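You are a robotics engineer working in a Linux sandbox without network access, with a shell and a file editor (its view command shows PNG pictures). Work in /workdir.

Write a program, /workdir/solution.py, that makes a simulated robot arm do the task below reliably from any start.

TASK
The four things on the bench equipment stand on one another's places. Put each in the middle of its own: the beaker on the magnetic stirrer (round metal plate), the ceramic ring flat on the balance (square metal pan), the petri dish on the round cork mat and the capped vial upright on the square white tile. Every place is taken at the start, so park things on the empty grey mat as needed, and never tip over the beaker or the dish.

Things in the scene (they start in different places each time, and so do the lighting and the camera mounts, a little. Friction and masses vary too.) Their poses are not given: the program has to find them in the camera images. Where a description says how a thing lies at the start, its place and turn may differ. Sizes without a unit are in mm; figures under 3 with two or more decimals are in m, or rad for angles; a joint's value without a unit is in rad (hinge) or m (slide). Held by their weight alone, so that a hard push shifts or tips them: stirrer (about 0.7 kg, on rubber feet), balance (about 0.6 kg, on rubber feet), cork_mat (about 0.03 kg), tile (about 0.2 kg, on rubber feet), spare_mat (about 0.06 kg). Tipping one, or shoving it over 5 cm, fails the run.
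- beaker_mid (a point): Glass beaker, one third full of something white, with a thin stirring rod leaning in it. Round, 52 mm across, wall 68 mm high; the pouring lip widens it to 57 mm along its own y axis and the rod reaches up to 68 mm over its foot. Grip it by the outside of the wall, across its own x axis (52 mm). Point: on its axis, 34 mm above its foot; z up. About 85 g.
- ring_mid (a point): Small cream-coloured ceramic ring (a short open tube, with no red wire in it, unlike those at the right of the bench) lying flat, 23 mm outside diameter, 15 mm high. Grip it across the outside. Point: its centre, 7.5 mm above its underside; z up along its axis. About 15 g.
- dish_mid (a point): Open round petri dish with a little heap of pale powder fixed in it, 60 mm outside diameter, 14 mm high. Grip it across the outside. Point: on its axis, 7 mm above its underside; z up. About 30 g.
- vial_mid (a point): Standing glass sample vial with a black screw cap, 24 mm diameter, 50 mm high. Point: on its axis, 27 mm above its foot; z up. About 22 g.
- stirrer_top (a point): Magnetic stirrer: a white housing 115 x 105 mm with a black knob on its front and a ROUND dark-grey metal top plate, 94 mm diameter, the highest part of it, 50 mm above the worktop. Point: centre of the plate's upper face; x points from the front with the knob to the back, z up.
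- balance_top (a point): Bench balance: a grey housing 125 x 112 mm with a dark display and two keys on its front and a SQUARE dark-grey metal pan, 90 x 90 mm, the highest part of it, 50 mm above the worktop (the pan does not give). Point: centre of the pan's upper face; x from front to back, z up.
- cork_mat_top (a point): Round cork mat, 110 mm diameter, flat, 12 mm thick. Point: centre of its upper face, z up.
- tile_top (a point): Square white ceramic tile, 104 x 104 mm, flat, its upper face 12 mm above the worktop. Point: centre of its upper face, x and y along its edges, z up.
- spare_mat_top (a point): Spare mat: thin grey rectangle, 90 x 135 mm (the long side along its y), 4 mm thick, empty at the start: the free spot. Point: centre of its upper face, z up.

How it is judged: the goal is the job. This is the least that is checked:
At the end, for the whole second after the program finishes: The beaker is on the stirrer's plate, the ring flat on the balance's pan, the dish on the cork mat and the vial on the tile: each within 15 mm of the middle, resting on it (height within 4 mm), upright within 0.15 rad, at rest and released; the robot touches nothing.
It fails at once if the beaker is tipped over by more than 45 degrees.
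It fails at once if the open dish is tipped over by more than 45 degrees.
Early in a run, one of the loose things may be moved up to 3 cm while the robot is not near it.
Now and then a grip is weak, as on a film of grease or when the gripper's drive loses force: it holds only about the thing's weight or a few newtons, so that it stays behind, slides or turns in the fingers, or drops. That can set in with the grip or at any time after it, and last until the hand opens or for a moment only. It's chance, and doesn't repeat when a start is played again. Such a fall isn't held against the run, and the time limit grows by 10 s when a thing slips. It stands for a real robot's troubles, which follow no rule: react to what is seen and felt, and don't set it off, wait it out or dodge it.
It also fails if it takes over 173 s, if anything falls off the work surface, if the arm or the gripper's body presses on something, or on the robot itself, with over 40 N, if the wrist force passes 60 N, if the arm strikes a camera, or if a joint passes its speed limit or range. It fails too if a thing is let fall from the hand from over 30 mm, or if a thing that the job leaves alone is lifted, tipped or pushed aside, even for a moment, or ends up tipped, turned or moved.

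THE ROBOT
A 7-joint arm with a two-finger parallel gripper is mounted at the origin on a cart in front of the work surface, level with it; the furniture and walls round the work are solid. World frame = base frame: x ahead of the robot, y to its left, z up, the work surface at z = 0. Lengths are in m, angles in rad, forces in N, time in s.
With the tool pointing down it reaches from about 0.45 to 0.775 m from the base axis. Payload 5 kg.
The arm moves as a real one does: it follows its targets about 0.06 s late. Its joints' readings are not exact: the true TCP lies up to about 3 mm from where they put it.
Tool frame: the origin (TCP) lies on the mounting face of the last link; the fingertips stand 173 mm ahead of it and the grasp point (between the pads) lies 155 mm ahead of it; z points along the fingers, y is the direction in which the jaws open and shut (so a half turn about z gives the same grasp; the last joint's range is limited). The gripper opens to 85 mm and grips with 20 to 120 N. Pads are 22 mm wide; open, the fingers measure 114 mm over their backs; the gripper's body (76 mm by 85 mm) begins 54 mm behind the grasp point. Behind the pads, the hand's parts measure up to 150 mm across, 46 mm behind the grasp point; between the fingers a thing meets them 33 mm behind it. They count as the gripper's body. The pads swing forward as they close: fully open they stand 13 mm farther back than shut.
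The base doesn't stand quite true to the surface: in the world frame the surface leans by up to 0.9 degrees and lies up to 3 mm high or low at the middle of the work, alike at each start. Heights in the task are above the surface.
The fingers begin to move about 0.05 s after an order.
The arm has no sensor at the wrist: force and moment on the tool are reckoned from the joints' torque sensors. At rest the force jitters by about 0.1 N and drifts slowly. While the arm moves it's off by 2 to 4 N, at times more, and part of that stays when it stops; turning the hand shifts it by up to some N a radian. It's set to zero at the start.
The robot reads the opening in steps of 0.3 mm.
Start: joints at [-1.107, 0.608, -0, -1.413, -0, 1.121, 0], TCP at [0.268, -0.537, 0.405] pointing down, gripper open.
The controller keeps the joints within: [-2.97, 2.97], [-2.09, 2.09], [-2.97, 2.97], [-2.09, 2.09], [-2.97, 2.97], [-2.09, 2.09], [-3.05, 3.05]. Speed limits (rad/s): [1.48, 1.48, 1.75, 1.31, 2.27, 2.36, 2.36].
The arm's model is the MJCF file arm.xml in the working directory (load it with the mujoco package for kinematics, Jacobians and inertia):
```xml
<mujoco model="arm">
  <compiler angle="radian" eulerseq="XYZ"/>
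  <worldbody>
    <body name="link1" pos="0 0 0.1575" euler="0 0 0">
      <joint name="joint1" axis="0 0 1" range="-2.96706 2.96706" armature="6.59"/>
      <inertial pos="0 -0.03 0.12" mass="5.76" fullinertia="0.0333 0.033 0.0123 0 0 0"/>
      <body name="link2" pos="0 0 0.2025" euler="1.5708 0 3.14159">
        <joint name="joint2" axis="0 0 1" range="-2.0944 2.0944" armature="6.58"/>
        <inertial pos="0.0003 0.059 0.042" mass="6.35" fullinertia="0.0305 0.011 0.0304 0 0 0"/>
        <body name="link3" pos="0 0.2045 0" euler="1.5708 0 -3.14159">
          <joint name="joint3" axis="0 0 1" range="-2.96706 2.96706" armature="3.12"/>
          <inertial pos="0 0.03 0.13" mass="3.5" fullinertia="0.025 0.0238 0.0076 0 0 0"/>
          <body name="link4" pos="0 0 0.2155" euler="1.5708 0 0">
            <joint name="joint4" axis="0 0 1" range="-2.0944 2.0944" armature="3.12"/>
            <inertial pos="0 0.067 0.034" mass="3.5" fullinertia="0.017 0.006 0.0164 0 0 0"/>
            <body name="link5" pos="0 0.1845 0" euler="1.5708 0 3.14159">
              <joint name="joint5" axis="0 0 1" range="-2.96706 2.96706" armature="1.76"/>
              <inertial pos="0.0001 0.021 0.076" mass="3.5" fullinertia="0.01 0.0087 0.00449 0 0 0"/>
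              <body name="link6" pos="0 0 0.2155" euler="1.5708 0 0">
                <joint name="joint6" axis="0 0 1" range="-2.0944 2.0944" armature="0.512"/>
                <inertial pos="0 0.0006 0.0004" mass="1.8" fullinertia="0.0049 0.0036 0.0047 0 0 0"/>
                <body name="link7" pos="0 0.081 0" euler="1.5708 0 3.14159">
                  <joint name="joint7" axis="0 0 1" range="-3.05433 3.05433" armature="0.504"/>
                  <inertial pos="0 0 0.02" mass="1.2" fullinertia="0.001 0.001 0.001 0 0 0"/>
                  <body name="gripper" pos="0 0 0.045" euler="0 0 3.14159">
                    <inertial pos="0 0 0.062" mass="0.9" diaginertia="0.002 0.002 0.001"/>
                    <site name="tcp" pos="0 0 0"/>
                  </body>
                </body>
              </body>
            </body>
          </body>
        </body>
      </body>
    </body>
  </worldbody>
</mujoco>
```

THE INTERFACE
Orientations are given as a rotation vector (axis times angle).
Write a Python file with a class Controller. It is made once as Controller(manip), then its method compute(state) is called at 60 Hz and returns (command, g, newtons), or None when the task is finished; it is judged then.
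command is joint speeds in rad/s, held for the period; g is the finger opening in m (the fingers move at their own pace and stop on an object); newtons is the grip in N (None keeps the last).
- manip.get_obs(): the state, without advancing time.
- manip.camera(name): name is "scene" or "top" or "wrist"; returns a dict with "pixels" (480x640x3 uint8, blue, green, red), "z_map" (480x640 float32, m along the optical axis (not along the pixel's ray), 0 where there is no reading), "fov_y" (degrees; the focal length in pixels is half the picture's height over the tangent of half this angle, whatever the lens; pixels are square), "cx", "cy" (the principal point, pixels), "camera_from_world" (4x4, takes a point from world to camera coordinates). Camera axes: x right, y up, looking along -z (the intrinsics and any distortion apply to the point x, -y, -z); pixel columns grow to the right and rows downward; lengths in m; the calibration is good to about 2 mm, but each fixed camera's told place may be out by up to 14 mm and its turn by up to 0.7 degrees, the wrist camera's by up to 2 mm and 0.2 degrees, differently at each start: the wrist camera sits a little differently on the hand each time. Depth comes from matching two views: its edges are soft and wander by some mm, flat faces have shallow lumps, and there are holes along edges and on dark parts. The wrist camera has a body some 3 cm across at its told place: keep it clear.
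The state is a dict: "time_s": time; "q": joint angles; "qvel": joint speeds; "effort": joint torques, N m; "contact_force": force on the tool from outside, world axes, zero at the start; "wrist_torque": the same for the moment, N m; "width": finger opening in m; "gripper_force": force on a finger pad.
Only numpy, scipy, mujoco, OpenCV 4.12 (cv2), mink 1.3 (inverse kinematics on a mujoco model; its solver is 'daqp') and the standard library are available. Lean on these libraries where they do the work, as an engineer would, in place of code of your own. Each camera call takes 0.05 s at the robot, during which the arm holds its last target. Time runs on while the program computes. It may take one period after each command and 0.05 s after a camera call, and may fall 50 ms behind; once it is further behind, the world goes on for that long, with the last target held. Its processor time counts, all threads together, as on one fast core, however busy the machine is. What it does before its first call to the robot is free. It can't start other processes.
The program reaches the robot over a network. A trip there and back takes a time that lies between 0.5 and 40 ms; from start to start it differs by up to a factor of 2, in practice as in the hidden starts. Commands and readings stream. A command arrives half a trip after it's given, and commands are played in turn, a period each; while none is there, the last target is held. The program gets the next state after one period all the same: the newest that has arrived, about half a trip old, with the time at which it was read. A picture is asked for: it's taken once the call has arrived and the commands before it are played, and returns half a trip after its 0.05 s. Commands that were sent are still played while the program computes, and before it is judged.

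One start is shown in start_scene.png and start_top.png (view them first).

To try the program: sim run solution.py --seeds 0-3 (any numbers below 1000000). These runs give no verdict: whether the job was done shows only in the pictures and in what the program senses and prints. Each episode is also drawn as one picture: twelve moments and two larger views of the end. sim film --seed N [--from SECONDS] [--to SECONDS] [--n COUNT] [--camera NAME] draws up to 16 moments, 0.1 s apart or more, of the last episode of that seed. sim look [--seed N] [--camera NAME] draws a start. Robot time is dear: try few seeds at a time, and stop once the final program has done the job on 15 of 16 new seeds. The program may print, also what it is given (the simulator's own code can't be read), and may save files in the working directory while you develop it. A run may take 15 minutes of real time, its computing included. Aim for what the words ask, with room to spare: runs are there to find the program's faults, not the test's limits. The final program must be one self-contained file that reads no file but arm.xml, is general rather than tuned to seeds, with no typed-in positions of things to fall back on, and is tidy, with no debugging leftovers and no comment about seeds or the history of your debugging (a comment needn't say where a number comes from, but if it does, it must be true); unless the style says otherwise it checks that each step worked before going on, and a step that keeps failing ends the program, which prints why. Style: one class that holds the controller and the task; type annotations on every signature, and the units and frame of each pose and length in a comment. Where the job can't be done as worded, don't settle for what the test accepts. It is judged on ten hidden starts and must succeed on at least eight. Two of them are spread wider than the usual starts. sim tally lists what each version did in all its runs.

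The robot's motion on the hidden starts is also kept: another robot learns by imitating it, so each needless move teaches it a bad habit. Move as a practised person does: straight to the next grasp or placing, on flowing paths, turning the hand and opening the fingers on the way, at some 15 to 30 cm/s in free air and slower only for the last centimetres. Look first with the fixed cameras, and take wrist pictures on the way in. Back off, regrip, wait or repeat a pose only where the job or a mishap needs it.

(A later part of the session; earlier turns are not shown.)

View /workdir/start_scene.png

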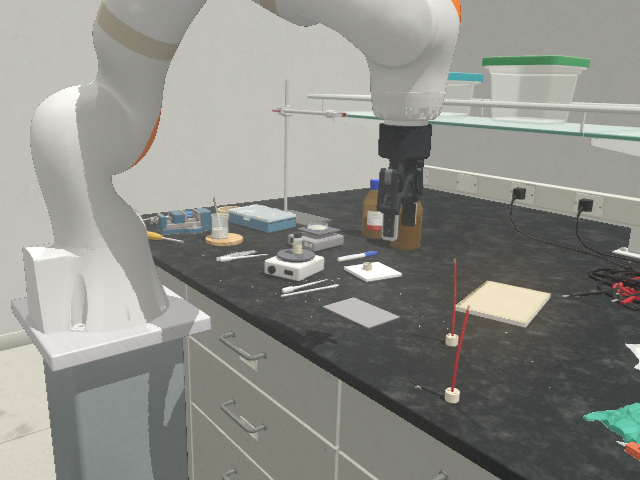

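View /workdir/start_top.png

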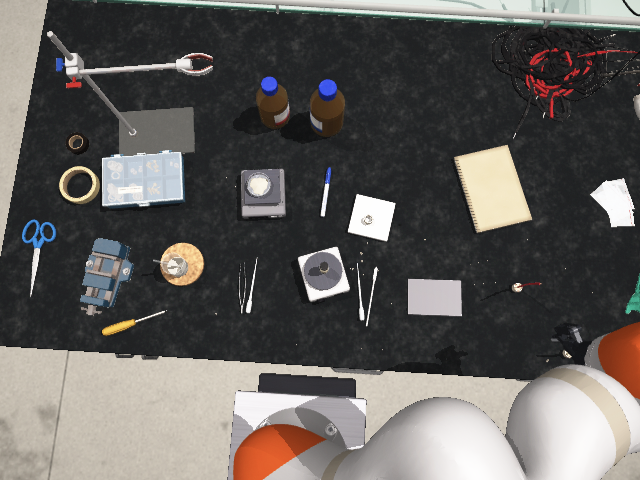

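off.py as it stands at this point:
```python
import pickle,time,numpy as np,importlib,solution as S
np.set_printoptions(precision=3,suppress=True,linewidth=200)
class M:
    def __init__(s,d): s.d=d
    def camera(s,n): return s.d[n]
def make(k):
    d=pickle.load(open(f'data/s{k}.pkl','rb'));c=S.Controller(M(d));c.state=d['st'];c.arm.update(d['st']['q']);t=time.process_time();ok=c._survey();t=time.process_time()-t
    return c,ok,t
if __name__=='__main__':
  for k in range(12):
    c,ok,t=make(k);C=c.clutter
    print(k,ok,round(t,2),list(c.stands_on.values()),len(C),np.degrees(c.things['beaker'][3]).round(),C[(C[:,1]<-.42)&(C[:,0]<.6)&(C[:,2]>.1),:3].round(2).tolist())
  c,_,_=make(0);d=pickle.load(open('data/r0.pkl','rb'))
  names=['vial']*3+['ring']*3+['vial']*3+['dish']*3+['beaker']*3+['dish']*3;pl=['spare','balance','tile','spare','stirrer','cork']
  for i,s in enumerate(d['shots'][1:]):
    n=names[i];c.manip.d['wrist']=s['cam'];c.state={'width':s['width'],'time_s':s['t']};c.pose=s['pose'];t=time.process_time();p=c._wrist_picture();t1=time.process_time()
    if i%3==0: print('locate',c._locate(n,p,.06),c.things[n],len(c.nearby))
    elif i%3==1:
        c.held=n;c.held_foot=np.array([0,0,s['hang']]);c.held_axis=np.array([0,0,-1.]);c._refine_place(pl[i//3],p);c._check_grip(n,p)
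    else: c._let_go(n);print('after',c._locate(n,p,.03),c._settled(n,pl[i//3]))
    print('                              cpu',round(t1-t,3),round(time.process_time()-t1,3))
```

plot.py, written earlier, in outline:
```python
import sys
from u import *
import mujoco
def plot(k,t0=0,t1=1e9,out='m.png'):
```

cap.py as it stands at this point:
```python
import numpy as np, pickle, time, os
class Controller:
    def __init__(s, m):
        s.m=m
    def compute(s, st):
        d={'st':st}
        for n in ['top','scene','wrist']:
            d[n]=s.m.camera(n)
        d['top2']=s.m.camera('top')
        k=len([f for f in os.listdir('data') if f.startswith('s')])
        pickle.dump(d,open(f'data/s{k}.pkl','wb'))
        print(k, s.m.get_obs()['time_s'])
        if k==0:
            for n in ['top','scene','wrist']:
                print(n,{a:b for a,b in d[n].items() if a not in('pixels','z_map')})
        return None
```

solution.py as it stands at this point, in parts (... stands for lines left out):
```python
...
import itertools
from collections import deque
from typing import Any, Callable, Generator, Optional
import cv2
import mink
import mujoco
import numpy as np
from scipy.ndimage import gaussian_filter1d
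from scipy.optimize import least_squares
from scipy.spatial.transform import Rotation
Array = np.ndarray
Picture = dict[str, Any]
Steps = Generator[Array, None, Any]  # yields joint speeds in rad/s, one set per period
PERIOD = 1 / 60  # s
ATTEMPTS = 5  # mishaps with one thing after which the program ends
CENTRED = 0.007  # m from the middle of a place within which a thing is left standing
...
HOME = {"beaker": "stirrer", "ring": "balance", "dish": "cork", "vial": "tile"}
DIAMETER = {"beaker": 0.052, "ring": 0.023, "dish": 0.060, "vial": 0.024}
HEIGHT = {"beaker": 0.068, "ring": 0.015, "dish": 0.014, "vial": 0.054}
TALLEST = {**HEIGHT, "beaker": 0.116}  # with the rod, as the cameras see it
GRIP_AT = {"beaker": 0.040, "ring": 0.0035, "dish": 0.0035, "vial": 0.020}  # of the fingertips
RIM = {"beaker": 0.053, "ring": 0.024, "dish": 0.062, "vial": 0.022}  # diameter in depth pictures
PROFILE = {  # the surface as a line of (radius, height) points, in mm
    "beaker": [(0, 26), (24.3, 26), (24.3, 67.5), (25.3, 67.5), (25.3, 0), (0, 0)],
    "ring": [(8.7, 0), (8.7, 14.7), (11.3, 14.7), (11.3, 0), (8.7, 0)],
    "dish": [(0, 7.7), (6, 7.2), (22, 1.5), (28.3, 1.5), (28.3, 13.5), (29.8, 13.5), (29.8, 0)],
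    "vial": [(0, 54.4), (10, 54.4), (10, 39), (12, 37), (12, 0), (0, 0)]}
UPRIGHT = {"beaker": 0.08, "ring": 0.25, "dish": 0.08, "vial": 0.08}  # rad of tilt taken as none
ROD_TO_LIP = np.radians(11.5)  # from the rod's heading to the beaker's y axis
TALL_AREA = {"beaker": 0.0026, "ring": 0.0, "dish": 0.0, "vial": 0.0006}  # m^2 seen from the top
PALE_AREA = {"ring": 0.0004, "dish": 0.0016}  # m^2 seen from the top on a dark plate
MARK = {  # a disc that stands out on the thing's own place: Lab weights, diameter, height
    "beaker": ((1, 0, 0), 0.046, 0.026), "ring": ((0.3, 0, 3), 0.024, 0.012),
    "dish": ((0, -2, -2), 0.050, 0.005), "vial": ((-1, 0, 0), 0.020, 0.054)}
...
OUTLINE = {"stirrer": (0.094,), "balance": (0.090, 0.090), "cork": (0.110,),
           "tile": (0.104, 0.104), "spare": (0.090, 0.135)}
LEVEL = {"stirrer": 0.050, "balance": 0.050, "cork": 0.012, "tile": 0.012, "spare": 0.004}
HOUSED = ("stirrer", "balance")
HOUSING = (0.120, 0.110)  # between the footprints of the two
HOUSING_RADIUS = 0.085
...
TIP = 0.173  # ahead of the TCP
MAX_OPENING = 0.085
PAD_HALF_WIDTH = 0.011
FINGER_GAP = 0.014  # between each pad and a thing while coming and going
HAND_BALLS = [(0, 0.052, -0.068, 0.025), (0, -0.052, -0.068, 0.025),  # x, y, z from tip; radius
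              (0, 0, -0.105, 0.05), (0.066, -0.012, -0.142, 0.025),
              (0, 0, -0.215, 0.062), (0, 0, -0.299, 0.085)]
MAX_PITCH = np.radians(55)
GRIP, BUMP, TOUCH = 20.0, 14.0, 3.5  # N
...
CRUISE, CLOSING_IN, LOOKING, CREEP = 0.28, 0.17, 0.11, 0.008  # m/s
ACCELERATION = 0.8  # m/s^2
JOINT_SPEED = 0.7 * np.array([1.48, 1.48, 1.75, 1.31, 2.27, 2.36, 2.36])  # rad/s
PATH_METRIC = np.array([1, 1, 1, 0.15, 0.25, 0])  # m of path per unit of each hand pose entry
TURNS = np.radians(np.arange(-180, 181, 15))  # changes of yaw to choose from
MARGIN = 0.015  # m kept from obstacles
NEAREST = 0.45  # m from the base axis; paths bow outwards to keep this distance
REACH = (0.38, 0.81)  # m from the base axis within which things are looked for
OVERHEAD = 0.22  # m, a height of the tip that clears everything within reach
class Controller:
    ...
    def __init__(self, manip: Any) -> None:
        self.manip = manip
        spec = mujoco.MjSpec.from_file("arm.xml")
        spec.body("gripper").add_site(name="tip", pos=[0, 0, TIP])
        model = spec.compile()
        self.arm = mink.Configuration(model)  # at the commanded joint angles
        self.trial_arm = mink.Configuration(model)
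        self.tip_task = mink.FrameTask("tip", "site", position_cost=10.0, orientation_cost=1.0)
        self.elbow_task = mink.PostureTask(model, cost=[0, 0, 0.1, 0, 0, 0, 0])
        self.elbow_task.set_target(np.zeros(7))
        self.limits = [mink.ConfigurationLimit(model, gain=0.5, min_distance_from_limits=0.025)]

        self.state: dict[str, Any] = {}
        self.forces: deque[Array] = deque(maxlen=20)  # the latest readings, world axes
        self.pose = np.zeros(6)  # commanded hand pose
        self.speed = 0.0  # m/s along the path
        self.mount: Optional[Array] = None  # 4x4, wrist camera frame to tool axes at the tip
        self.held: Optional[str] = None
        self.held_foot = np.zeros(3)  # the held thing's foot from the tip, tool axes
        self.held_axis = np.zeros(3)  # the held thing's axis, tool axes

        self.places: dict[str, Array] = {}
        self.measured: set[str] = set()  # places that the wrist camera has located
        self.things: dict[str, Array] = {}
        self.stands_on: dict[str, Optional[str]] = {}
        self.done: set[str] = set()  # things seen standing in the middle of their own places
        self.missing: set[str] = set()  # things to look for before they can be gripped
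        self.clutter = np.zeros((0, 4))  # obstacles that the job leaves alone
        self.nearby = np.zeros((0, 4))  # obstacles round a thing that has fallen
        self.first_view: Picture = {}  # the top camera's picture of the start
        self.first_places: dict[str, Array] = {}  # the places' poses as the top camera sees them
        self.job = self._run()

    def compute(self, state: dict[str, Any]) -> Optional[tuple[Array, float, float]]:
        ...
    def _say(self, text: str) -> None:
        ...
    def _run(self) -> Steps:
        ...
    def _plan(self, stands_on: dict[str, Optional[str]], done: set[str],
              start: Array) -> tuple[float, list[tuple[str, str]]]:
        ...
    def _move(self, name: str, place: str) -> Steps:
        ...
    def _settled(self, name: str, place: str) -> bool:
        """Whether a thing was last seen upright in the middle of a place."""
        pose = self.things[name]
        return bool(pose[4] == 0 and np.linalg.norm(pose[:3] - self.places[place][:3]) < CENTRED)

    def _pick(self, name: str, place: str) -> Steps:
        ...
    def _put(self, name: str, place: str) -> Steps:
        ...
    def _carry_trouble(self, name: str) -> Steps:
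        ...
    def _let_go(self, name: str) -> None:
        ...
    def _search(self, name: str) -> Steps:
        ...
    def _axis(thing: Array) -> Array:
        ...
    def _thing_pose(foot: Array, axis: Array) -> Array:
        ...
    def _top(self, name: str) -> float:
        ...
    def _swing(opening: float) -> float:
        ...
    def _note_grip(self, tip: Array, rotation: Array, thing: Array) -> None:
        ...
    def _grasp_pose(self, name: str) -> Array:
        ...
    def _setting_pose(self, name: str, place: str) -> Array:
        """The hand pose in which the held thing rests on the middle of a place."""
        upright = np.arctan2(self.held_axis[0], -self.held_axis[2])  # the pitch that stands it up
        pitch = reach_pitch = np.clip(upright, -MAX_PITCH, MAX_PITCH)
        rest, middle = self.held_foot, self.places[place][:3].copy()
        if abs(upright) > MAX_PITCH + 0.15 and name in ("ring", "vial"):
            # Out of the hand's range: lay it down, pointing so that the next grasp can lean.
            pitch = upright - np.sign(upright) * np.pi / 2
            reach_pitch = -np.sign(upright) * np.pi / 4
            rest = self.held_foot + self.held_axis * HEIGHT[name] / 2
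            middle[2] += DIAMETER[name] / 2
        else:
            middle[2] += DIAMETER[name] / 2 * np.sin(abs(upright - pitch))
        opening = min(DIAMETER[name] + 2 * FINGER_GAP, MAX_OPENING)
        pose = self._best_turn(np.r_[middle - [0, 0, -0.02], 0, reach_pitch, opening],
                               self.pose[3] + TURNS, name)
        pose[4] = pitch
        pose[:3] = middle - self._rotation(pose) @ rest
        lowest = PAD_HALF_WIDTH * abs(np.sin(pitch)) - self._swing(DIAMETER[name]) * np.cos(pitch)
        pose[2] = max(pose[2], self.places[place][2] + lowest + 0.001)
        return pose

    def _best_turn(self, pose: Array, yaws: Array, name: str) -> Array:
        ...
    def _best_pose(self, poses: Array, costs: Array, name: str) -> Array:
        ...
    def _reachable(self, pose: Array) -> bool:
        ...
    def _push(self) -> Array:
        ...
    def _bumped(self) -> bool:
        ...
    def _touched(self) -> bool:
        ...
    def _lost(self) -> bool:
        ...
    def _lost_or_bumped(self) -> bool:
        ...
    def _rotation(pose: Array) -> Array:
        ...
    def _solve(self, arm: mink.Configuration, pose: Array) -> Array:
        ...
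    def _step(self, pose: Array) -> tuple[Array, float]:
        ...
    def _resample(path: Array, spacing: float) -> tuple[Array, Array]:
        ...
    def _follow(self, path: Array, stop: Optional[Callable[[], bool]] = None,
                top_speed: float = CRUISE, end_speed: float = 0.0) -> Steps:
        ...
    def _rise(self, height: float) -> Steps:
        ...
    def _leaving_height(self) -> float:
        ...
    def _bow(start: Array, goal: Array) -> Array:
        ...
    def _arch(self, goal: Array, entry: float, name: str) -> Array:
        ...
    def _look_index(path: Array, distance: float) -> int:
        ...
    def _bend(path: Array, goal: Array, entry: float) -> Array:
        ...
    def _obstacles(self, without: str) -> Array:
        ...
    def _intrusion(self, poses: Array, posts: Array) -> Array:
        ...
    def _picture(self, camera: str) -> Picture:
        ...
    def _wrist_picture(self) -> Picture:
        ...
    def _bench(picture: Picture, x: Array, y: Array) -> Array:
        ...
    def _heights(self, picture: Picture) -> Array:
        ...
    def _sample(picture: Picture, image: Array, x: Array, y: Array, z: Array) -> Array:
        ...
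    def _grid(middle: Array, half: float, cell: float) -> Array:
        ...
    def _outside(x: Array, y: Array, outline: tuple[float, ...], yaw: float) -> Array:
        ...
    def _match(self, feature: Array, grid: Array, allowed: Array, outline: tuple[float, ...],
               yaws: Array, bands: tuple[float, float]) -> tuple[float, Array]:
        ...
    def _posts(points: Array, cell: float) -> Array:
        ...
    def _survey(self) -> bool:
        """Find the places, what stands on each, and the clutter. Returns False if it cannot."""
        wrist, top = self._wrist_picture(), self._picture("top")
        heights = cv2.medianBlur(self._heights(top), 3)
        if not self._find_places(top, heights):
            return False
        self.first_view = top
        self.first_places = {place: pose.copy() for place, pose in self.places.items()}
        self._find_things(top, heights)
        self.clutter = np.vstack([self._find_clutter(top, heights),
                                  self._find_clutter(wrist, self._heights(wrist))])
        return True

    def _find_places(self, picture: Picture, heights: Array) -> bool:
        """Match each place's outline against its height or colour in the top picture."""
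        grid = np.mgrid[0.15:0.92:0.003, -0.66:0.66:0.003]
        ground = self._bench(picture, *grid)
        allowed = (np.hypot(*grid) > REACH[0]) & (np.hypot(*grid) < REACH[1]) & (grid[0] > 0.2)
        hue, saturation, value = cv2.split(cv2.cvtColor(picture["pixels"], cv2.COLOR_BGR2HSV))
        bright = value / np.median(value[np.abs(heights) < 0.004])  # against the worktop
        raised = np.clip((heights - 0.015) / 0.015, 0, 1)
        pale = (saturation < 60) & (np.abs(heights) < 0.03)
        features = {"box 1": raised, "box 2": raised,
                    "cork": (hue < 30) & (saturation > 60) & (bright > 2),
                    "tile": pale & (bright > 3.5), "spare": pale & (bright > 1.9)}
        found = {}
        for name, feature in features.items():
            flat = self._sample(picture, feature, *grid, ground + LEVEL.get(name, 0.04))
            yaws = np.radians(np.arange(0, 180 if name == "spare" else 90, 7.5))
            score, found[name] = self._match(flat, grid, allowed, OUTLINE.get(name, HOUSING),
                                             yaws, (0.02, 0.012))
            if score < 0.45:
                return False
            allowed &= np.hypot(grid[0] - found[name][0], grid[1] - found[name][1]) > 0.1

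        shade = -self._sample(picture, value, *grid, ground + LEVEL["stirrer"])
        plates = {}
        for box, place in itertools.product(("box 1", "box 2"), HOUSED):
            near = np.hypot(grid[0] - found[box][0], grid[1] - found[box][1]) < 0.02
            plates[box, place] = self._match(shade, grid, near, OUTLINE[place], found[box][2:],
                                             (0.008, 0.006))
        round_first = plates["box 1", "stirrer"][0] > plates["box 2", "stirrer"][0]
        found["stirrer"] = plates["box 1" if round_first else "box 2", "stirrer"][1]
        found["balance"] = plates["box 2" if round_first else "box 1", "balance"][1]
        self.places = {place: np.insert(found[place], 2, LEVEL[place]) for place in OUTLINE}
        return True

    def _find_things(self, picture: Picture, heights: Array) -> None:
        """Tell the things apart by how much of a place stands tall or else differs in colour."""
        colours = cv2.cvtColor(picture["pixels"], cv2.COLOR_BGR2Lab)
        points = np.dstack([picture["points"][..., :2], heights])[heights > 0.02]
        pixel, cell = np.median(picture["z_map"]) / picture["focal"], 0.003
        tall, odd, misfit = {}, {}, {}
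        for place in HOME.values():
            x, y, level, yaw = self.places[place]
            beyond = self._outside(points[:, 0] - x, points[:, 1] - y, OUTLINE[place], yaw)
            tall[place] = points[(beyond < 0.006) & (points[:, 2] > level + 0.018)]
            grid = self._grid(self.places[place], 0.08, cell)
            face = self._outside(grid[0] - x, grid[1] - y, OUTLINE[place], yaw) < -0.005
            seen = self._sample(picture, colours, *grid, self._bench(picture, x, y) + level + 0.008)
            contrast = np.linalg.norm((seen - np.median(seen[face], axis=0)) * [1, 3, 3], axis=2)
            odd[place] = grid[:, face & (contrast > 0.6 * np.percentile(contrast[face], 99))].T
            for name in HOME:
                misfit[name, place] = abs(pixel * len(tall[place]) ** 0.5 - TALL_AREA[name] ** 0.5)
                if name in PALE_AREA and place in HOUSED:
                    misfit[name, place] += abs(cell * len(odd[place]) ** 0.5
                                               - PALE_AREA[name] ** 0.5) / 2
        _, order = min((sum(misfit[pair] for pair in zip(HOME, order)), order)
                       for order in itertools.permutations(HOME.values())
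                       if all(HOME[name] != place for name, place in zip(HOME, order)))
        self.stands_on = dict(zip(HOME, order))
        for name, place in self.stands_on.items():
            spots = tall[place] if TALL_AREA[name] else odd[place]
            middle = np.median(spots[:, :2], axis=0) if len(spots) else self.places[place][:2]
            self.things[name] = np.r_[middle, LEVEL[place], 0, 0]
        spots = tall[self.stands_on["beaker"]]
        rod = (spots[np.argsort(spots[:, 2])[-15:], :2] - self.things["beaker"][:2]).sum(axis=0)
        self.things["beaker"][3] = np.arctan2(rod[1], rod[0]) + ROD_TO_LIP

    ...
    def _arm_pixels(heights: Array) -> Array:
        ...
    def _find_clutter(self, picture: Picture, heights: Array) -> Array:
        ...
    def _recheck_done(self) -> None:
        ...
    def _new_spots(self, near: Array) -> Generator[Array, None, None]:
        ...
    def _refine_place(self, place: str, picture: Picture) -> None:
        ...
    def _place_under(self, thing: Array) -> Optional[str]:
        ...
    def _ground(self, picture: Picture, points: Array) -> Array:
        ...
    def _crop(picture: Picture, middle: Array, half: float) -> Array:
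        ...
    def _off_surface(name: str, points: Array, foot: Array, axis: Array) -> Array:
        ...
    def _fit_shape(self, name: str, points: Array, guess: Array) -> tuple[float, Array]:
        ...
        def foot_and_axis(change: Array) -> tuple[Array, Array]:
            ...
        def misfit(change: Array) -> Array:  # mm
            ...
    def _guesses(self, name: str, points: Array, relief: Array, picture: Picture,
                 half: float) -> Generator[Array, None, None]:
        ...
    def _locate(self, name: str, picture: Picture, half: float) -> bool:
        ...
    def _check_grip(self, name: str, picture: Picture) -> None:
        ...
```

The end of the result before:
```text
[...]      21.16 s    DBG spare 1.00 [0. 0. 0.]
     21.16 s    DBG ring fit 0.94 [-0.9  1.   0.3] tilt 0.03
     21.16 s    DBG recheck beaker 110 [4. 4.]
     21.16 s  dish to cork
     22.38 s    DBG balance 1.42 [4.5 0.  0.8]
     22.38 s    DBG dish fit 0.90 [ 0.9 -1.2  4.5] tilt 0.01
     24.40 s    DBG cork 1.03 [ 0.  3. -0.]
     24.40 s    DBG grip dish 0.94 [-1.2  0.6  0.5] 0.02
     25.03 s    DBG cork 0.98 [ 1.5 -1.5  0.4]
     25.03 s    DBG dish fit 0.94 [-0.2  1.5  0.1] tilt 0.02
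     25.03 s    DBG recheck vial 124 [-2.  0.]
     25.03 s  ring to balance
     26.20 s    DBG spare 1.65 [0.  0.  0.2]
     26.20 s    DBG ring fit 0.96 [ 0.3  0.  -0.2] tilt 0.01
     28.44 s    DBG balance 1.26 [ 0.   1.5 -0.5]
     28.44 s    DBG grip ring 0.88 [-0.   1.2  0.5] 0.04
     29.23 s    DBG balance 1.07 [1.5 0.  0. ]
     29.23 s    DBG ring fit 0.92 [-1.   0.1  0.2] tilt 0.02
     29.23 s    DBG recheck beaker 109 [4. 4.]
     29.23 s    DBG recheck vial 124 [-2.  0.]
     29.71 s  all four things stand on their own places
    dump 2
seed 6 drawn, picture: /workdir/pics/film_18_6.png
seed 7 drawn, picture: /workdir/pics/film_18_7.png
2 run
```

```bash
cd /workdir; cat > t.py <<'E'
from off import *
d=pickle.load(open('data/r1.pkl','rb'))
for s in d['shots'][:5]: print(s['camera'],s['t'],s['pose'],s['things'].get('dish'))
print(d['shots'][2]['places'],d['shots'][2]['on'])
L=d['log'];print(L[:70:6,[0,8,9,10,11,20]])
E
python t.py;  python -c "
from plot import *
shots(1,[0,1,2],full=True)"
```

View /workdir/m2.png

```text
wrist 0.0 [ 0.268 -0.537  0.232 -1.107  0.     0.085] None
top 0.0 [ 0.268 -0.537  0.232 -1.107  0.     0.085] None
wrist 0.9167 [ 0.254 -0.559  0.136 -1.107  0.     0.085] [ 0.247 -0.569  0.05   0.     0.   ]
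wrist 0.9167 [ 0.254 -0.559  0.136 -1.107  0.     0.085] [ 0.247 -0.569  0.05   0.     0.   ]
wrist 1.8333 [ 0.202 -0.48   0.22  -1.107  0.     0.085] [ 0.202 -0.48   0.05   0.     0.   ]
{'stirrer': array([ 0.375, -0.39 ,  0.05 ,  0.   ]), 'balance': array([ 0.216, -0.591,  0.05 ,  0.   ]), 'cork': array([0.633, 0.228, 0.012, 0.   ]), 'tile': array([0.573, 0.084, 0.012, 0.262]), 'spare': array([0.339, 0.279, 0.004, 0.262])} {'beaker': 'tile', 'ring': 'cork', 'dish': 'balance', 'vial': 'stirrer'}
[[ 0.     0.268 -0.537  0.232 -1.107  0.013]
 [ 0.417  0.267 -0.538  0.226 -1.107  0.093]
 [ 0.517  0.265 -0.541  0.212 -1.107  0.173]
 [ 0.617  0.262 -0.546  0.191 -1.107  0.253]
 [ 0.717  0.258 -0.552  0.165 -1.107  0.251]
 [ 0.817  0.255 -0.557  0.145 -1.107  0.171]
 [ 0.917  0.254 -0.559  0.136 -1.107  0.013]
 [ 1.117  0.251 -0.555  0.14  -1.107  0.093]
 [ 1.217  0.245 -0.546  0.15  -1.107  0.173]
 [ 1.317  0.236 -0.532  0.164 -1.107  0.253]
 [ 1.417  0.225 -0.515  0.183 -1.107  0.28 ]
 [ 1.517  0.215 -0.499  0.2   -1.107  0.227]]
```

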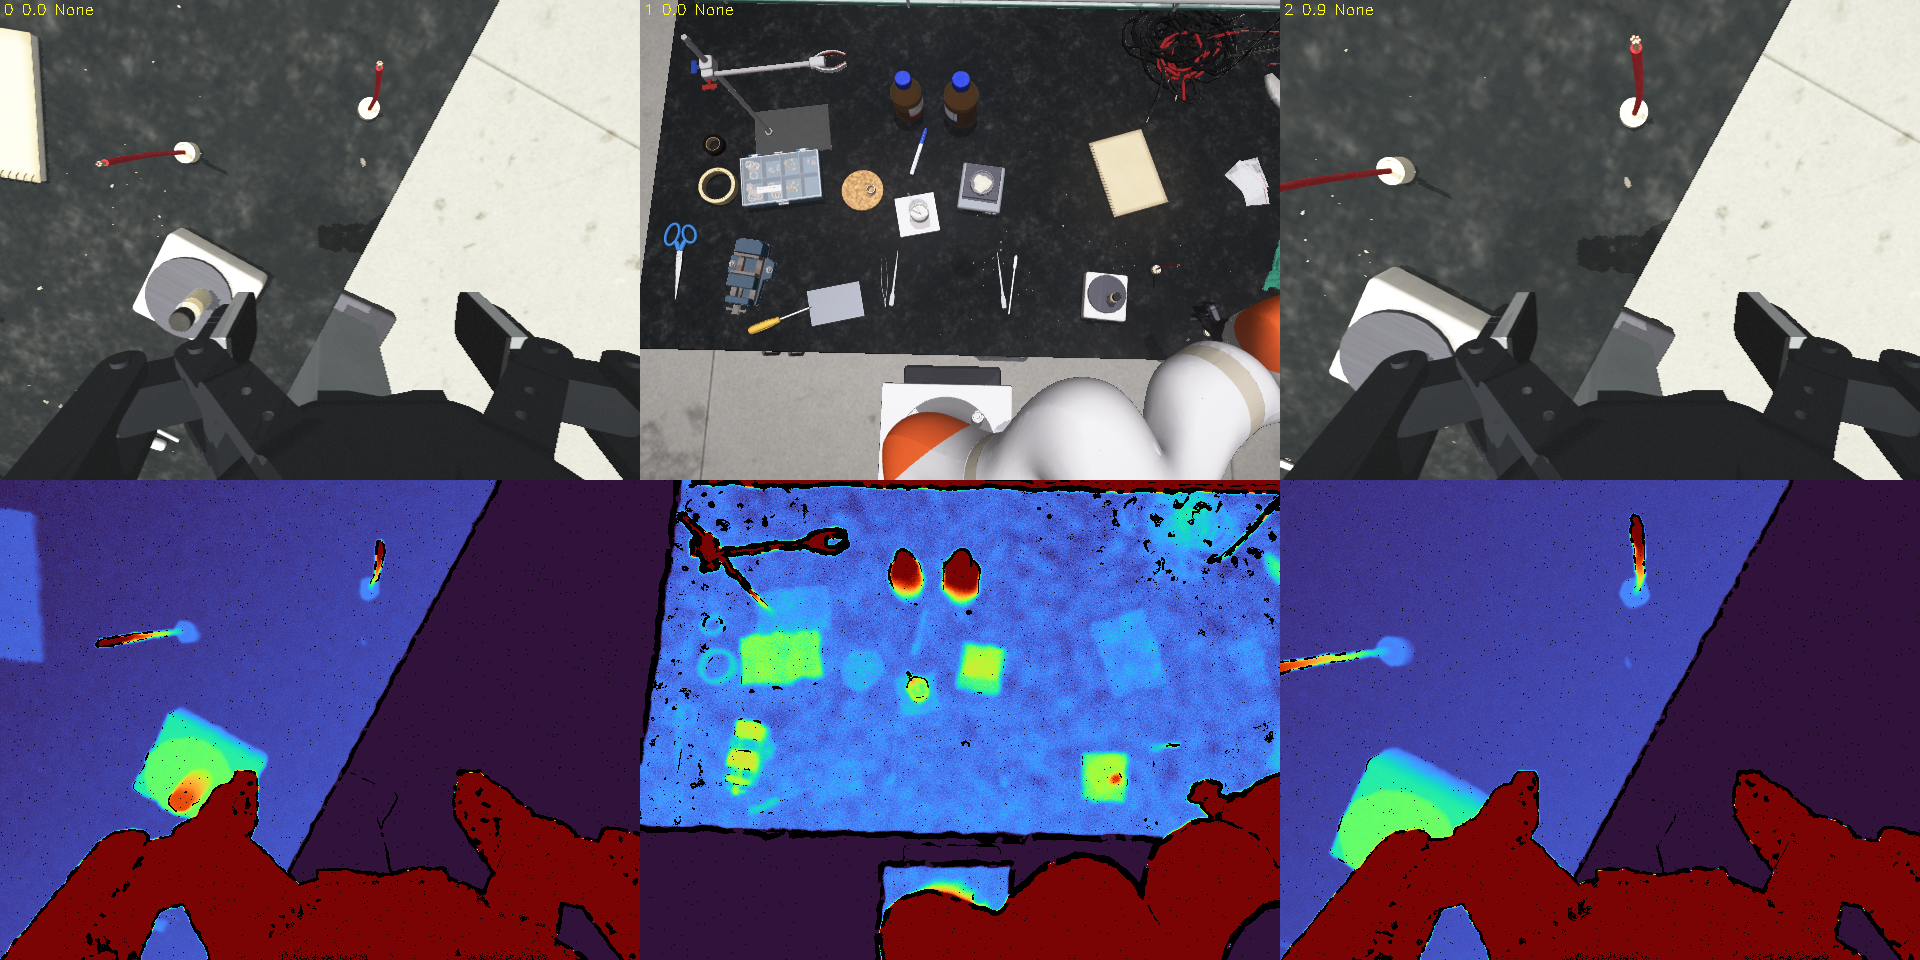

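```bash
cd /workdir; python - <<'E'
s=open('solution.py').read()
s=s.replace("raised = np.clip((heights - 0.015) / 0.015, 0, 1)","raised = np.clip((heights - 0.015) / 0.015, 0, 1) * ~self._arm_pixels(heights)")
s=s.replace("""                                             yaws, (0.02, 0.012))""","""                                             yaws, (0.02 if name in OUTLINE else 0.06, 0.012))""")
open('solution.py','w').write(s)
E
sed -i "s/d\['top2'\].*/pass/; s/for n in \['top','scene','wrist'\]:/for n in ['top','wrist']:/" cap.py
for s in $(seq 12 35); do sim run cap.py --seeds $s >/dev/null; done
cat > t.py <<'E'
from off import *
import cv2
ims=[]
orig=S.Controller._match
for k in range(36):
    rec=[]
    def m(self,*a): r=orig(self,*a);rec.append((a,r));return r
    S.Controller._match=m
    c,ok,t=make(k)
    al=rec[4][0][2]
    print(k,ok,[f"{r[0]:.2f}/{orig(c,a[0],a[1],al,*a[3:])[0]:.2f}" for a,r in rec[1:5]],sorted([round(rec[5][1][0]),round(rec[7][1][0])]),'rmin/max',np.round([f([np.hypot(*p[:2]) for p in c.things.values()]) for f in(min,max)],3))
    if k>=12:
        p=c.first_view;g=np.mgrid[.85:.25:-.002,.5:-.5:-.002];im=np.uint8(c._sample(p,p['pixels'],*g,c._bench(p,*g)+.03))
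        px=lambda q:(int((.5-q[1])/.002),int((.85-q[0])/.002))
        for n,q in c.places.items(): cv2.putText(im,n,np.add(px(q),(-20,45)),0,.45,(0,255,0))
        for n,q in c.things.items(): cv2.putText(im,n,np.add(px(q),(-20,-32)),0,.45,(0,255,255));cv2.circle(im,px(q),2,(0,0,255),-1)
        ims.append(im)
cv2.imwrite('m.png',np.vstack([np.hstack(ims[i:i+4]) for i in range(0,24,4)]))
E
python t.py
```

View /workdir/m.png

```text
0 True ['0.74/0.51', '0.87/0.21', '0.92/0.42', '0.89/0.50'] [19, 76] rmin/max [0.461 0.687]
1 True ['0.83/0.52', '0.90/0.33', '0.90/0.33', '0.92/0.32'] [20, 91] rmin/max [0.507 0.665]
2 True ['0.68/0.51', '0.90/0.21', '0.90/0.43', '0.91/0.54'] [2, 93] rmin/max [0.521 0.701]
3 True ['0.73/0.50', '0.92/0.21', '0.76/0.45', '0.86/0.47'] [32, 90] rmin/max [0.509 0.719]
4 True ['0.71/0.54', '0.92/0.21', '0.84/0.49', '0.88/0.58'] [21, 87] rmin/max [0.457 0.7  ]
5 True ['0.65/0.51', '0.91/0.21', '0.92/0.46', '0.91/0.62'] [26, 96] rmin/max [0.555 0.678]
6 True ['0.76/0.50', '0.94/0.21', '0.77/0.43', '0.91/0.50'] [29, 88] rmin/max [0.537 0.663]
7 True ['0.81/0.49', '0.90/0.21', '0.79/0.43', '0.93/0.52'] [22, 92] rmin/max [0.442 0.603]
8 True ['0.79/0.52', '0.90/0.24', '0.89/0.44', '0.88/0.48'] [34, 101] rmin/max [0.434 0.648]
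9 True ['0.86/0.51', '0.91/0.21', '0.77/0.44', '0.94/0.47'] [34, 88] rmin/max [0.509 0.71 ]
10 True ['0.76/0.52', '0.93/0.21', '0.81/0.45', '0.89/0.59'] [16, 90] rmin/max [0.438 0.674]
11 True ['0.72/0.52', '0.91/0.21', '0.76/0.51', '0.92/0.51'] [12, 89] rmin/max [0.441 0.684]
12 True ['0.73/0.50', '0.89/0.21', '0.80/0.45', '0.88/0.50'] [16, 93] rmin/max [0.455 0.72 ]
13 True ['0.69/0.54', '0.90/0.21', '0.80/0.45', '0.87/0.46'] [22, 81] rmin/max [0.58 0.72]
14 True ['0.83/0.49', '0.90/0.21', '0.77/0.47', '0.92/0.58'] [21, 94] rmin/max [0.429 0.599]
15 True ['0.81/0.51', '0.91/0.20', '0.93/0.47', '0.86/0.57'] [29, 79] rmin/max [0.438 0.645]
16 True ['0.83/0.49', '0.87/0.21', '0.89/0.45', '0.92/0.58'] [24, 103] rmin/max [0.445 0.698]
17 True ['0.84/0.50', '0.91/0.33', '0.88/0.12', '0.91/0.23'] [21, 101] rmin/max [0.473 0.633]
18 True ['0.78/0.54', '0.82/0.21', '0.88/0.43', '0.87/0.58'] [18, 92] rmin/max [0.584 0.726]
19 True ['0.79/0.52', '0.89/0.21', '0.90/0.46', '0.87/0.58'] [19, 88] rmin/max [0.446 0.585]
20 True ['0.84/0.50', '0.89/0.20', '0.89/0.47', '0.75/0.49'] [9, 62] rmin/max [0.488 0.691]
21 True ['0.72/0.54', '0.90/0.20', '0.82/0.46', '0.92/0.51'] [19, 78] rmin/max [0.466 0.694]
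22 True ['0.83/0.53', '0.91/0.21', '0.83/0.45', '0.92/0.60'] [19, 78] rmin/max [0.428 0.7  ]
23 True ['0.70/0.49', '0.84/0.32', '0.89/0.33', '0.87/0.30'] [20, 82] rmin/max [0.452 0.615]
24 True ['0.68/0.50', '0.90/0.21', '0.84/0.48', '0.89/0.57'] [35, 81] rmin/max [0.487 0.646]
25 True ['0.85/0.49', '0.90/0.21', '0.78/0.47', '0.90/0.44'] [13, 77] rmin/max [0.463 0.615]
26 True ['0.73/0.51', '0.91/0.20', '0.73/0.49', '0.91/0.48'] [15, 72] rmin/max [0.493 0.66 ]
27 True ['0.73/0.50', '0.90/0.21', '0.91/0.45', '0.89/0.36'] [27, 97] rmin/max [0.457 0.687]
28 True ['0.72/0.49', '0.91/0.20', '0.86/0.46', '0.89/0.47'] [27, 90] rmin/max [0.485 0.669]
29 True ['0.81/0.48', '0.92/0.21', '0.81/0.44', '0.91/0.57'] [21, 87] rmin/max [0.449 0.615]
30 True ['0.63/0.56', '0.88/0.21', '0.88/0.46', '0.93/0.51'] [24, 89] rmin/max [0.552 0.688]
31 True ['0.69/0.53', '0.81/0.21', '0.92/0.43', '0.89/0.36'] [21, 78] rmin/max [0.473 0.682]
32 True ['0.85/0.49', '0.88/0.20', '0.80/0.47', '0.92/0.48'] [22, 78] rmin/max [0.431 0.672]
33 True ['0.81/0.49', '0.87/0.20', '0.89/0.48', '0.90/0.49'] [7, 66] rmin/max [0.421 0.693]
34 True ['0.80/0.50', '0.89/0.21', '0.79/0.51', '0.86/0.50'] [18, 94] rmin/max [0.474 0.705]
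35 True ['0.82/0.48', '0.90/0.20', '0.79/0.45', '0.91/0.59'] [21, 89] rmin/max [0.55  0.699]
```

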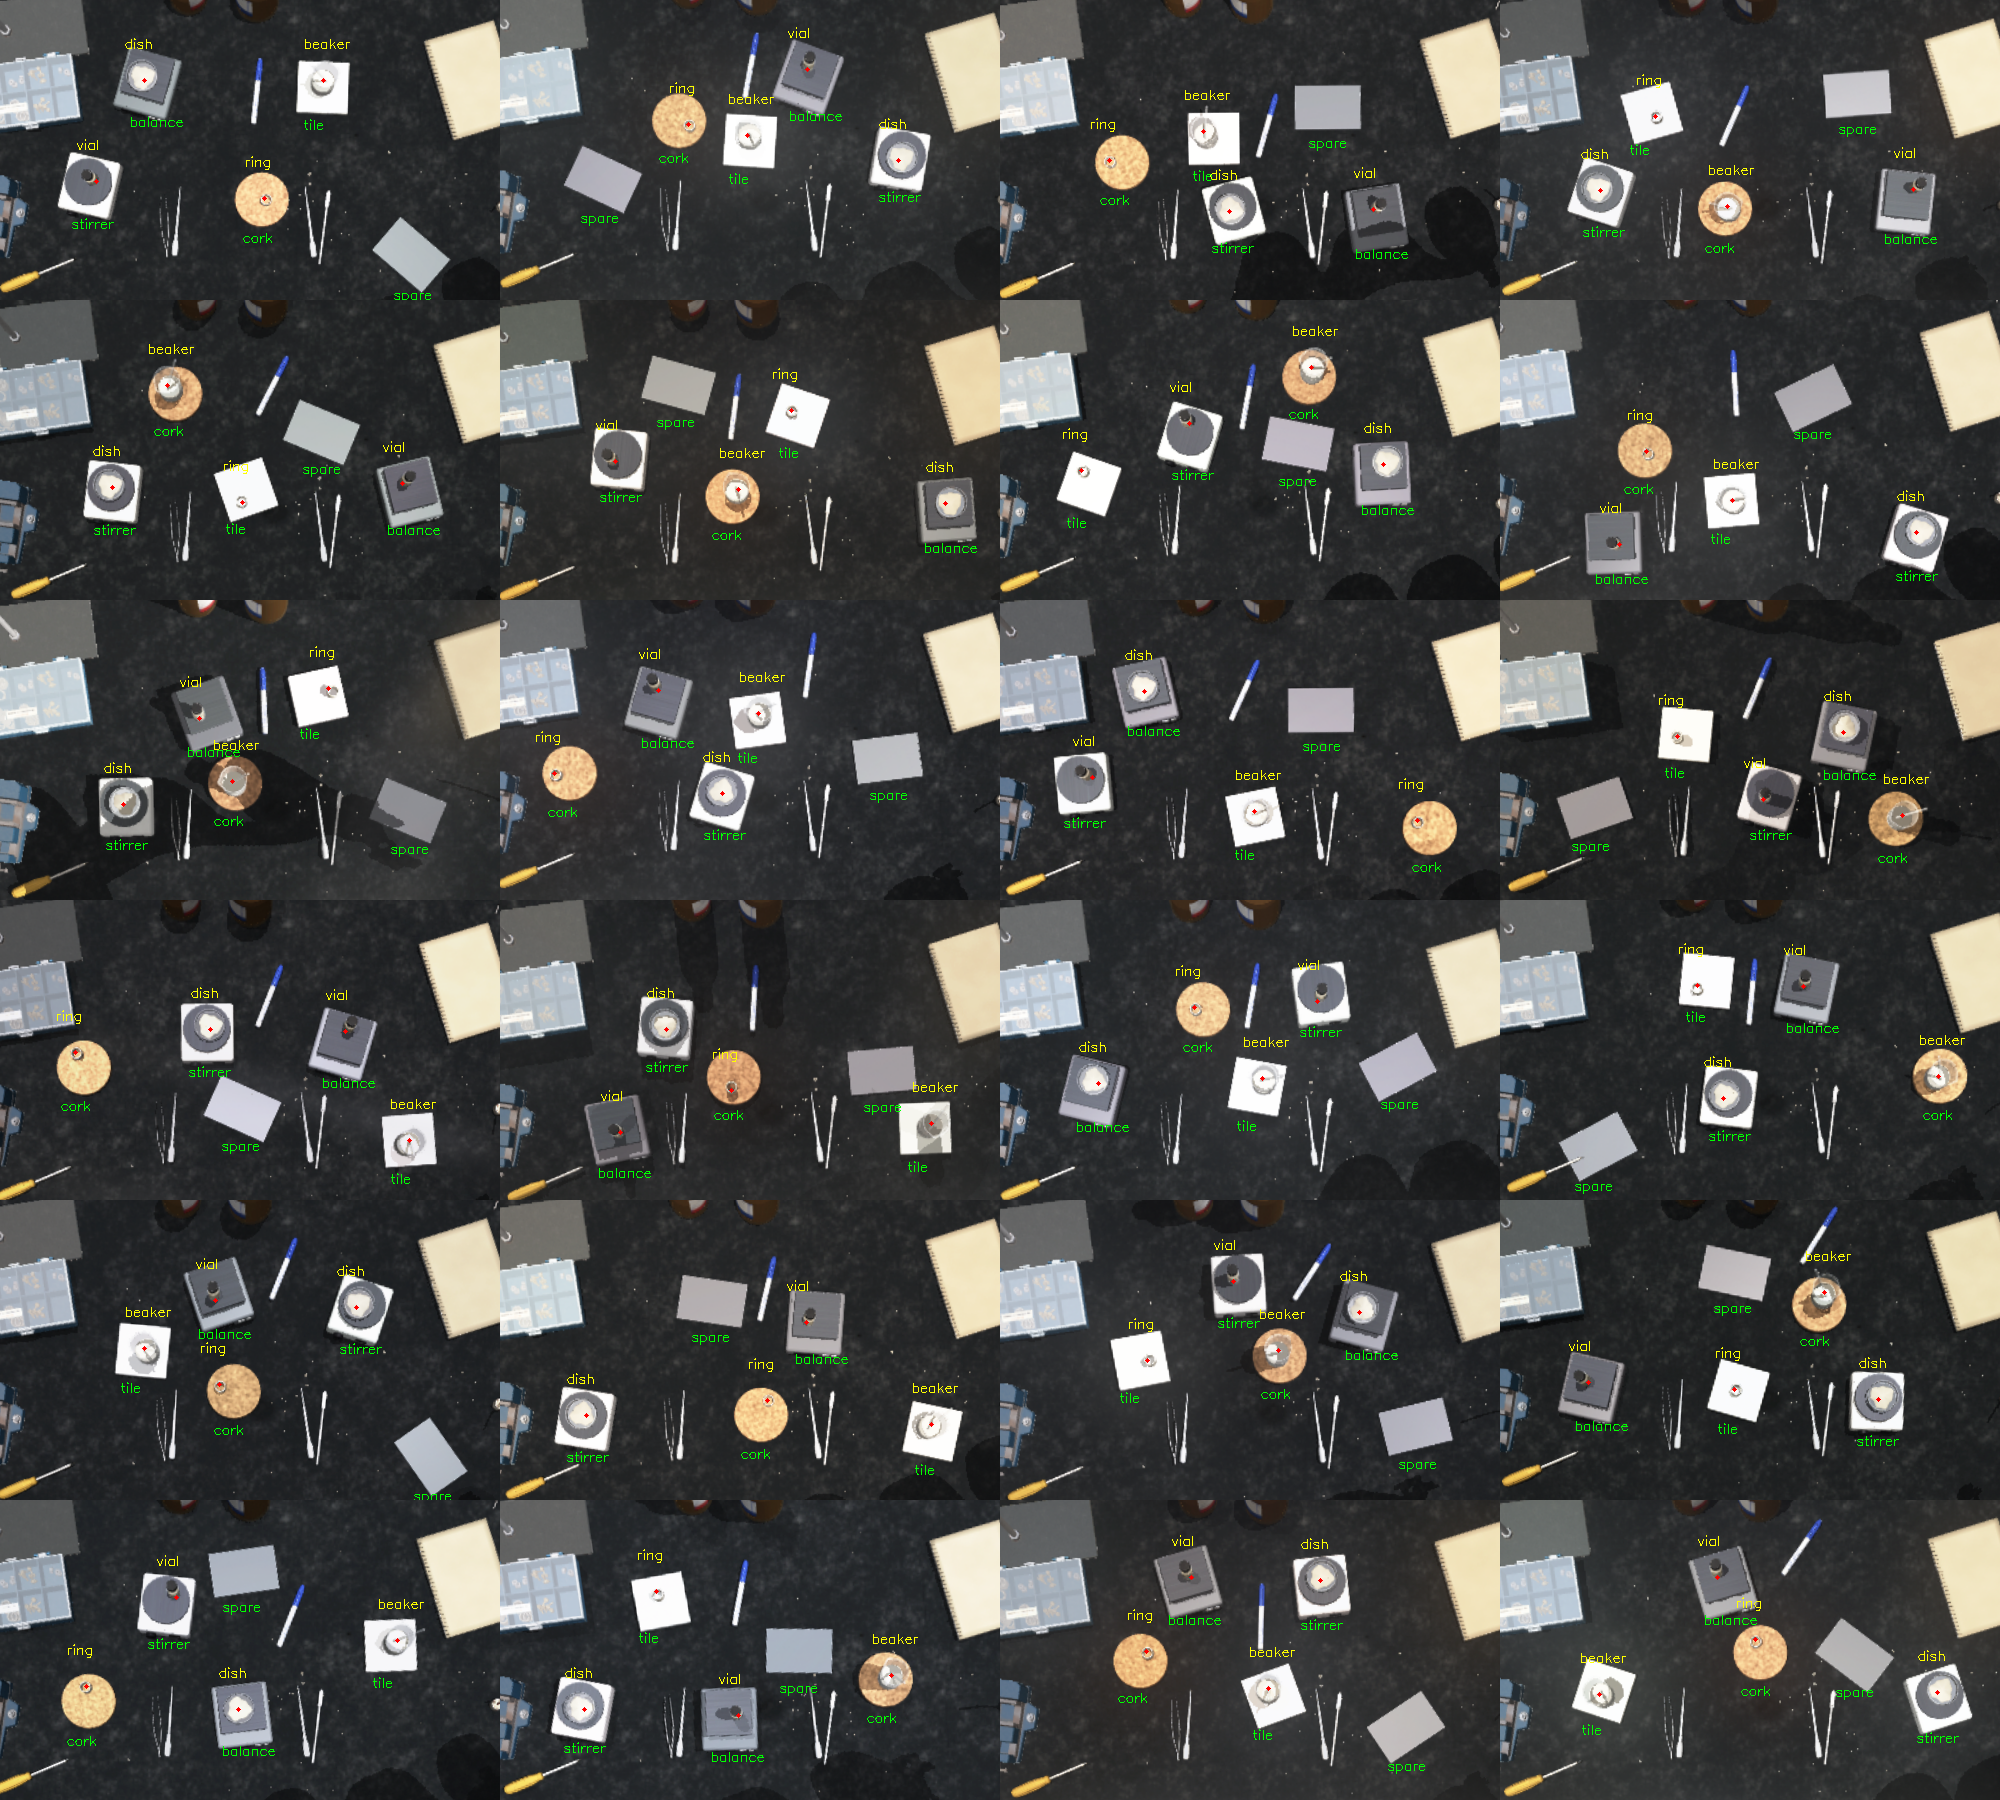

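```bash
cd /workdir; python - <<'E'
s=open('solution.py').read()
a=s.index("        pale = (saturation < 60)");b=s.index("            score, found[name] = self._match(flat")
s=s[:a]+'''        light = np.clip((bright - 1.2) / 0.6, 0, 1)  # full even for the grey mat in shadow
        pale = light * ((saturation < 60) & (np.abs(heights) < 0.03))
        features = {"box 1": raised, "box 2": raised,
                    "cork": light * ((hue < 30) & (saturation > 60)), "spare": pale, "tile": pale}
        found = {}
        for name, feature in features.items():
            flat = self._sample(picture, feature, *grid, ground + LEVEL.get(name, 0.04))
            yaws = np.radians(np.arange(0, 90 if name == "tile" else 180, 7.5))
'''+s[b:]
s=s.replace('''    def _find_things(self''','''    def _find_parking(self, picture: Picture) -> Array:
        """The offset from the spare mat's middle to a spot on it with nothing lying across."""
        x, y, level, yaw = self.places["spare"]
        grid = self._grid(self.places["spare"], 0.09, 0.002)
        mat = self._outside(grid[0] - x, grid[1] - y, OUTLINE["spare"], yaw) < -0.008
        seen = self._sample(picture, picture["pixels"].mean(axis=2), *grid,
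                            self._bench(picture, x, y) + level)
        marks = grid[:, mat & (np.abs(seen / np.median(seen[mat]) - 1) > 0.15)].T - [x, y]
        spots = np.outer([0, 0.028, -0.028], [-np.sin(yaw), np.cos(yaw)])
        crowding = np.sum(np.linalg.norm(marks - spots[:, None], axis=2) < 0.05, axis=1)
        return spots[np.argmin(crowding // 5)]

    def _find_things(self''')
s=s.replace('''        self._find_things(top, heights)
''','''        self.parking = self._find_parking(top)
        self._find_things(top, heights)
''')
s=s.replace('''        self.things: dict[str, Array] = {}
''','''        self.parking = np.zeros(2)  # xy from the spare mat's middle to where things are parked
        self.things: dict[str, Array] = {}
''')
s=s.replace('''np.linalg.norm(pose[:3] - self.places[place][:3]) < CENTRED)
''','''np.linalg.norm(pose[:3] - self._spot(place)) < CENTRED)

    def _spot(self, place: str) -> Array:
        """The point on a place where a thing's foot belongs."""
        return self.places[place][:3] + np.r_[self.parking * (place == "spare"), 0]
''')
s=s.replace("self.held_foot, self.places[place][:3].copy()","self.held_foot, self._spot(place)")
s=s.replace("middle - [0, 0, -0.02]","middle + [0, 0, GRIP_AT[name]]")
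open('solution.py','w').write(s)
E
cat > t.py <<'E'
from off import *
import cv2
orig=S.Controller._match
for k in range(36):
    rec=[]
    def m(self,*a): r=orig(self,*a);rec.append((a,r));return r
    S.Controller._match=m
    c,ok,t=make(k)
    al=rec[4][0][2];g=rec[4][0][1];tl=c.places['tile'];al2=al|(np.hypot(g[0]-tl[0],g[1]-tl[1])<.05)
    print(k,ok,round(t,2),[f"{r[0]:.2f}/{orig(c,a[0],a[1],al2 if i==2 else al,*a[3:])[0]:.2f}" for i,(a,r) in enumerate(rec[1:5])],list(c.stands_on.values()),c.parking)
E
python t.py
```

```text
0 True 0.26 ['0.84/0.55', '0.86/0.21', '0.85/0.48', '0.86/0.39'] ['cork', 'tile', 'stirrer', 'balance'] [-0. -0.]
1 True 0.18 ['0.83/0.52', '0.89/0.33', '0.87/0.46', '0.85/0.38'] ['cork', 'tile', 'balance', 'stirrer'] [-0.  0.]
2 True 0.18 ['0.84/0.51', '0.89/0.21', '0.88/0.54', '0.87/0.42'] ['cork', 'tile', 'balance', 'stirrer'] [-0. -0.]
3 True 0.17 ['0.85/0.51', '0.91/0.22', '0.83/0.46', '0.73/0.45'] ['tile', 'cork', 'balance', 'stirrer'] [-0.  0.]
4 True 0.19 ['0.85/0.61', '0.91/0.21', '0.79/0.56', '0.79/0.43'] ['tile', 'cork', 'balance', 'stirrer'] [-0.  0.]
5 True 0.2 ['0.81/0.52', '0.89/0.21', '0.88/0.59', '0.88/0.42'] ['cork', 'tile', 'stirrer', 'balance'] [-0.  0.]
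6 True 0.2 ['0.86/0.53', '0.93/0.21', '0.88/0.46', '0.68/0.40'] ['tile', 'cork', 'balance', 'stirrer'] [-0.  0.]
7 True 0.21 ['0.87/0.49', '0.88/0.21', '0.90/0.50', '0.72/0.40'] ['tile', 'cork', 'balance', 'stirrer'] [-0.  0.]
8 True 0.21 ['0.84/0.52', '0.89/0.24', '0.82/0.46', '0.88/0.44'] ['cork', 'tile', 'stirrer', 'balance'] [-0. -0.]
9 True 0.2 ['0.86/0.51', '0.90/0.21', '0.91/0.46', '0.72/0.40'] ['tile', 'cork', 'stirrer', 'balance'] [-0. -0.]
10 True 0.22 ['0.84/0.54', '0.91/0.22', '0.85/0.54', '0.69/0.38'] ['tile', 'cork', 'balance', 'stirrer'] [-0.  0.]
11 True 0.22 ['0.85/0.54', '0.90/0.21', '0.91/0.50', '0.73/0.47'] ['tile', 'cork', 'balance', 'stirrer'] [-0.  0.]
12 True 0.22 ['0.86/0.52', '0.89/0.22', '0.86/0.48', '0.77/0.42'] ['tile', 'cork', 'balance', 'stirrer'] [-0. -0.]
13 True 0.22 ['0.83/0.56', '0.88/0.21', '0.86/0.45', '0.51/0.44'] ['tile', 'cork', 'stirrer', 'balance'] [-0. -0.]
14 True 0.22 ['0.83/0.49', '0.88/0.22', '0.87/0.55', '0.72/0.44'] ['tile', 'cork', 'stirrer', 'balance'] [-0.  0.]
15 True 0.23 ['0.87/0.53', '0.91/0.21', '0.84/0.53', '0.72/0.40'] ['cork', 'tile', 'stirrer', 'balance'] [-0.  0.]
16 True 0.22 ['0.86/0.49', '0.86/0.21', '0.87/0.56', '0.88/0.42'] ['cork', 'tile', 'stirrer', 'balance'] [-0. -0.]
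17 True 0.25 ['0.84/0.50', '0.88/0.33', '0.89/0.41', '0.67/0.24'] ['cork', 'tile', 'balance', 'stirrer'] [-0. -0.]
18 True 0.23 ['0.84/0.54', '0.81/0.22', '0.84/0.54', '0.86/0.39'] ['cork', 'tile', 'balance', 'stirrer'] [-0. -0.]
19 True 0.22 ['0.80/0.54', '0.88/0.22', '0.86/0.56', '0.74/0.41'] ['tile', 'cork', 'stirrer', 'balance'] [-0.  0.]
20 True 0.2 ['0.84/0.50', '0.89/0.21', '0.87/0.47', '0.86/0.40'] ['cork', 'tile', 'stirrer', 'balance'] [-0.011 -0.026]
21 True 0.2 ['0.87/0.54', '0.88/0.21', '0.91/0.49', '0.69/0.42'] ['tile', 'cork', 'stirrer', 'balance'] [-0.  0.]
22 True 0.2 ['0.83/0.54', '0.90/0.21', '0.86/0.58', '0.80/0.41'] ['tile', 'cork', 'balance', 'stirrer'] [-0.  0.]
23 True 0.22 ['0.83/0.49', '0.84/0.32', '0.86/0.46', '0.85/0.40'] ['cork', 'tile', 'balance', 'stirrer'] [-0.  0.]
24 True 0.19 ['0.84/0.51', '0.89/0.21', '0.80/0.55', '0.71/0.44'] ['tile', 'cork', 'stirrer', 'balance'] [-0. -0.]
25 True 0.18 ['0.85/0.49', '0.89/0.21', '0.83/0.41', '0.76/0.45'] ['tile', 'cork', 'stirrer', 'balance'] [-0.  0.]
26 True 0.17 ['0.83/0.53', '0.90/0.21', '0.85/0.47', '0.64/0.48'] ['tile', 'cork', 'balance', 'stirrer'] [-0.  0.]
27 True 0.18 ['0.83/0.53', '0.89/0.21', '0.86/0.46', '0.83/0.39'] ['cork', 'tile', 'stirrer', 'balance'] [ 0.014 -0.024]
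28 True 0.17 ['0.85/0.50', '0.90/0.21', '0.88/0.47', '0.84/0.47'] ['tile', 'cork', 'stirrer', 'balance'] [-0. -0.]
29 True 0.18 ['0.83/0.48', '0.92/0.22', '0.86/0.54', '0.77/0.38'] ['tile', 'cork', 'stirrer', 'balance'] [-0. -0.]
30 True 0.18 ['0.82/0.56', '0.86/0.22', '0.90/0.50', '0.67/0.43'] ['cork', 'tile', 'balance', 'stirrer'] [-0.  0.]
31 True 0.18 ['0.80/0.53', '0.80/0.21', '0.86/0.47', '0.89/0.39'] ['cork', 'tile', 'stirrer', 'balance'] [-0. -0.]
32 True 0.2 ['0.88/0.54', '0.88/0.21', '0.89/0.48', '0.72/0.48'] ['tile', 'cork', 'balance', 'stirrer'] [-0.  0.]
33 True 0.2 ['0.85/0.52', '0.86/0.21', '0.86/0.48', '0.84/0.48'] ['cork', 'tile', 'stirrer', 'balance'] [-0.  0.]
34 True 0.2 ['0.80/0.55', '0.89/0.21', '0.85/0.48', '0.67/0.50'] ['tile', 'cork', 'stirrer', 'balance'] [-0.  0.]
35 True 0.2 ['0.82/0.48', '0.89/0.21', '0.89/0.55', '0.63/0.40'] ['tile', 'cork', 'stirrer', 'balance'] [-0. -0.]
```

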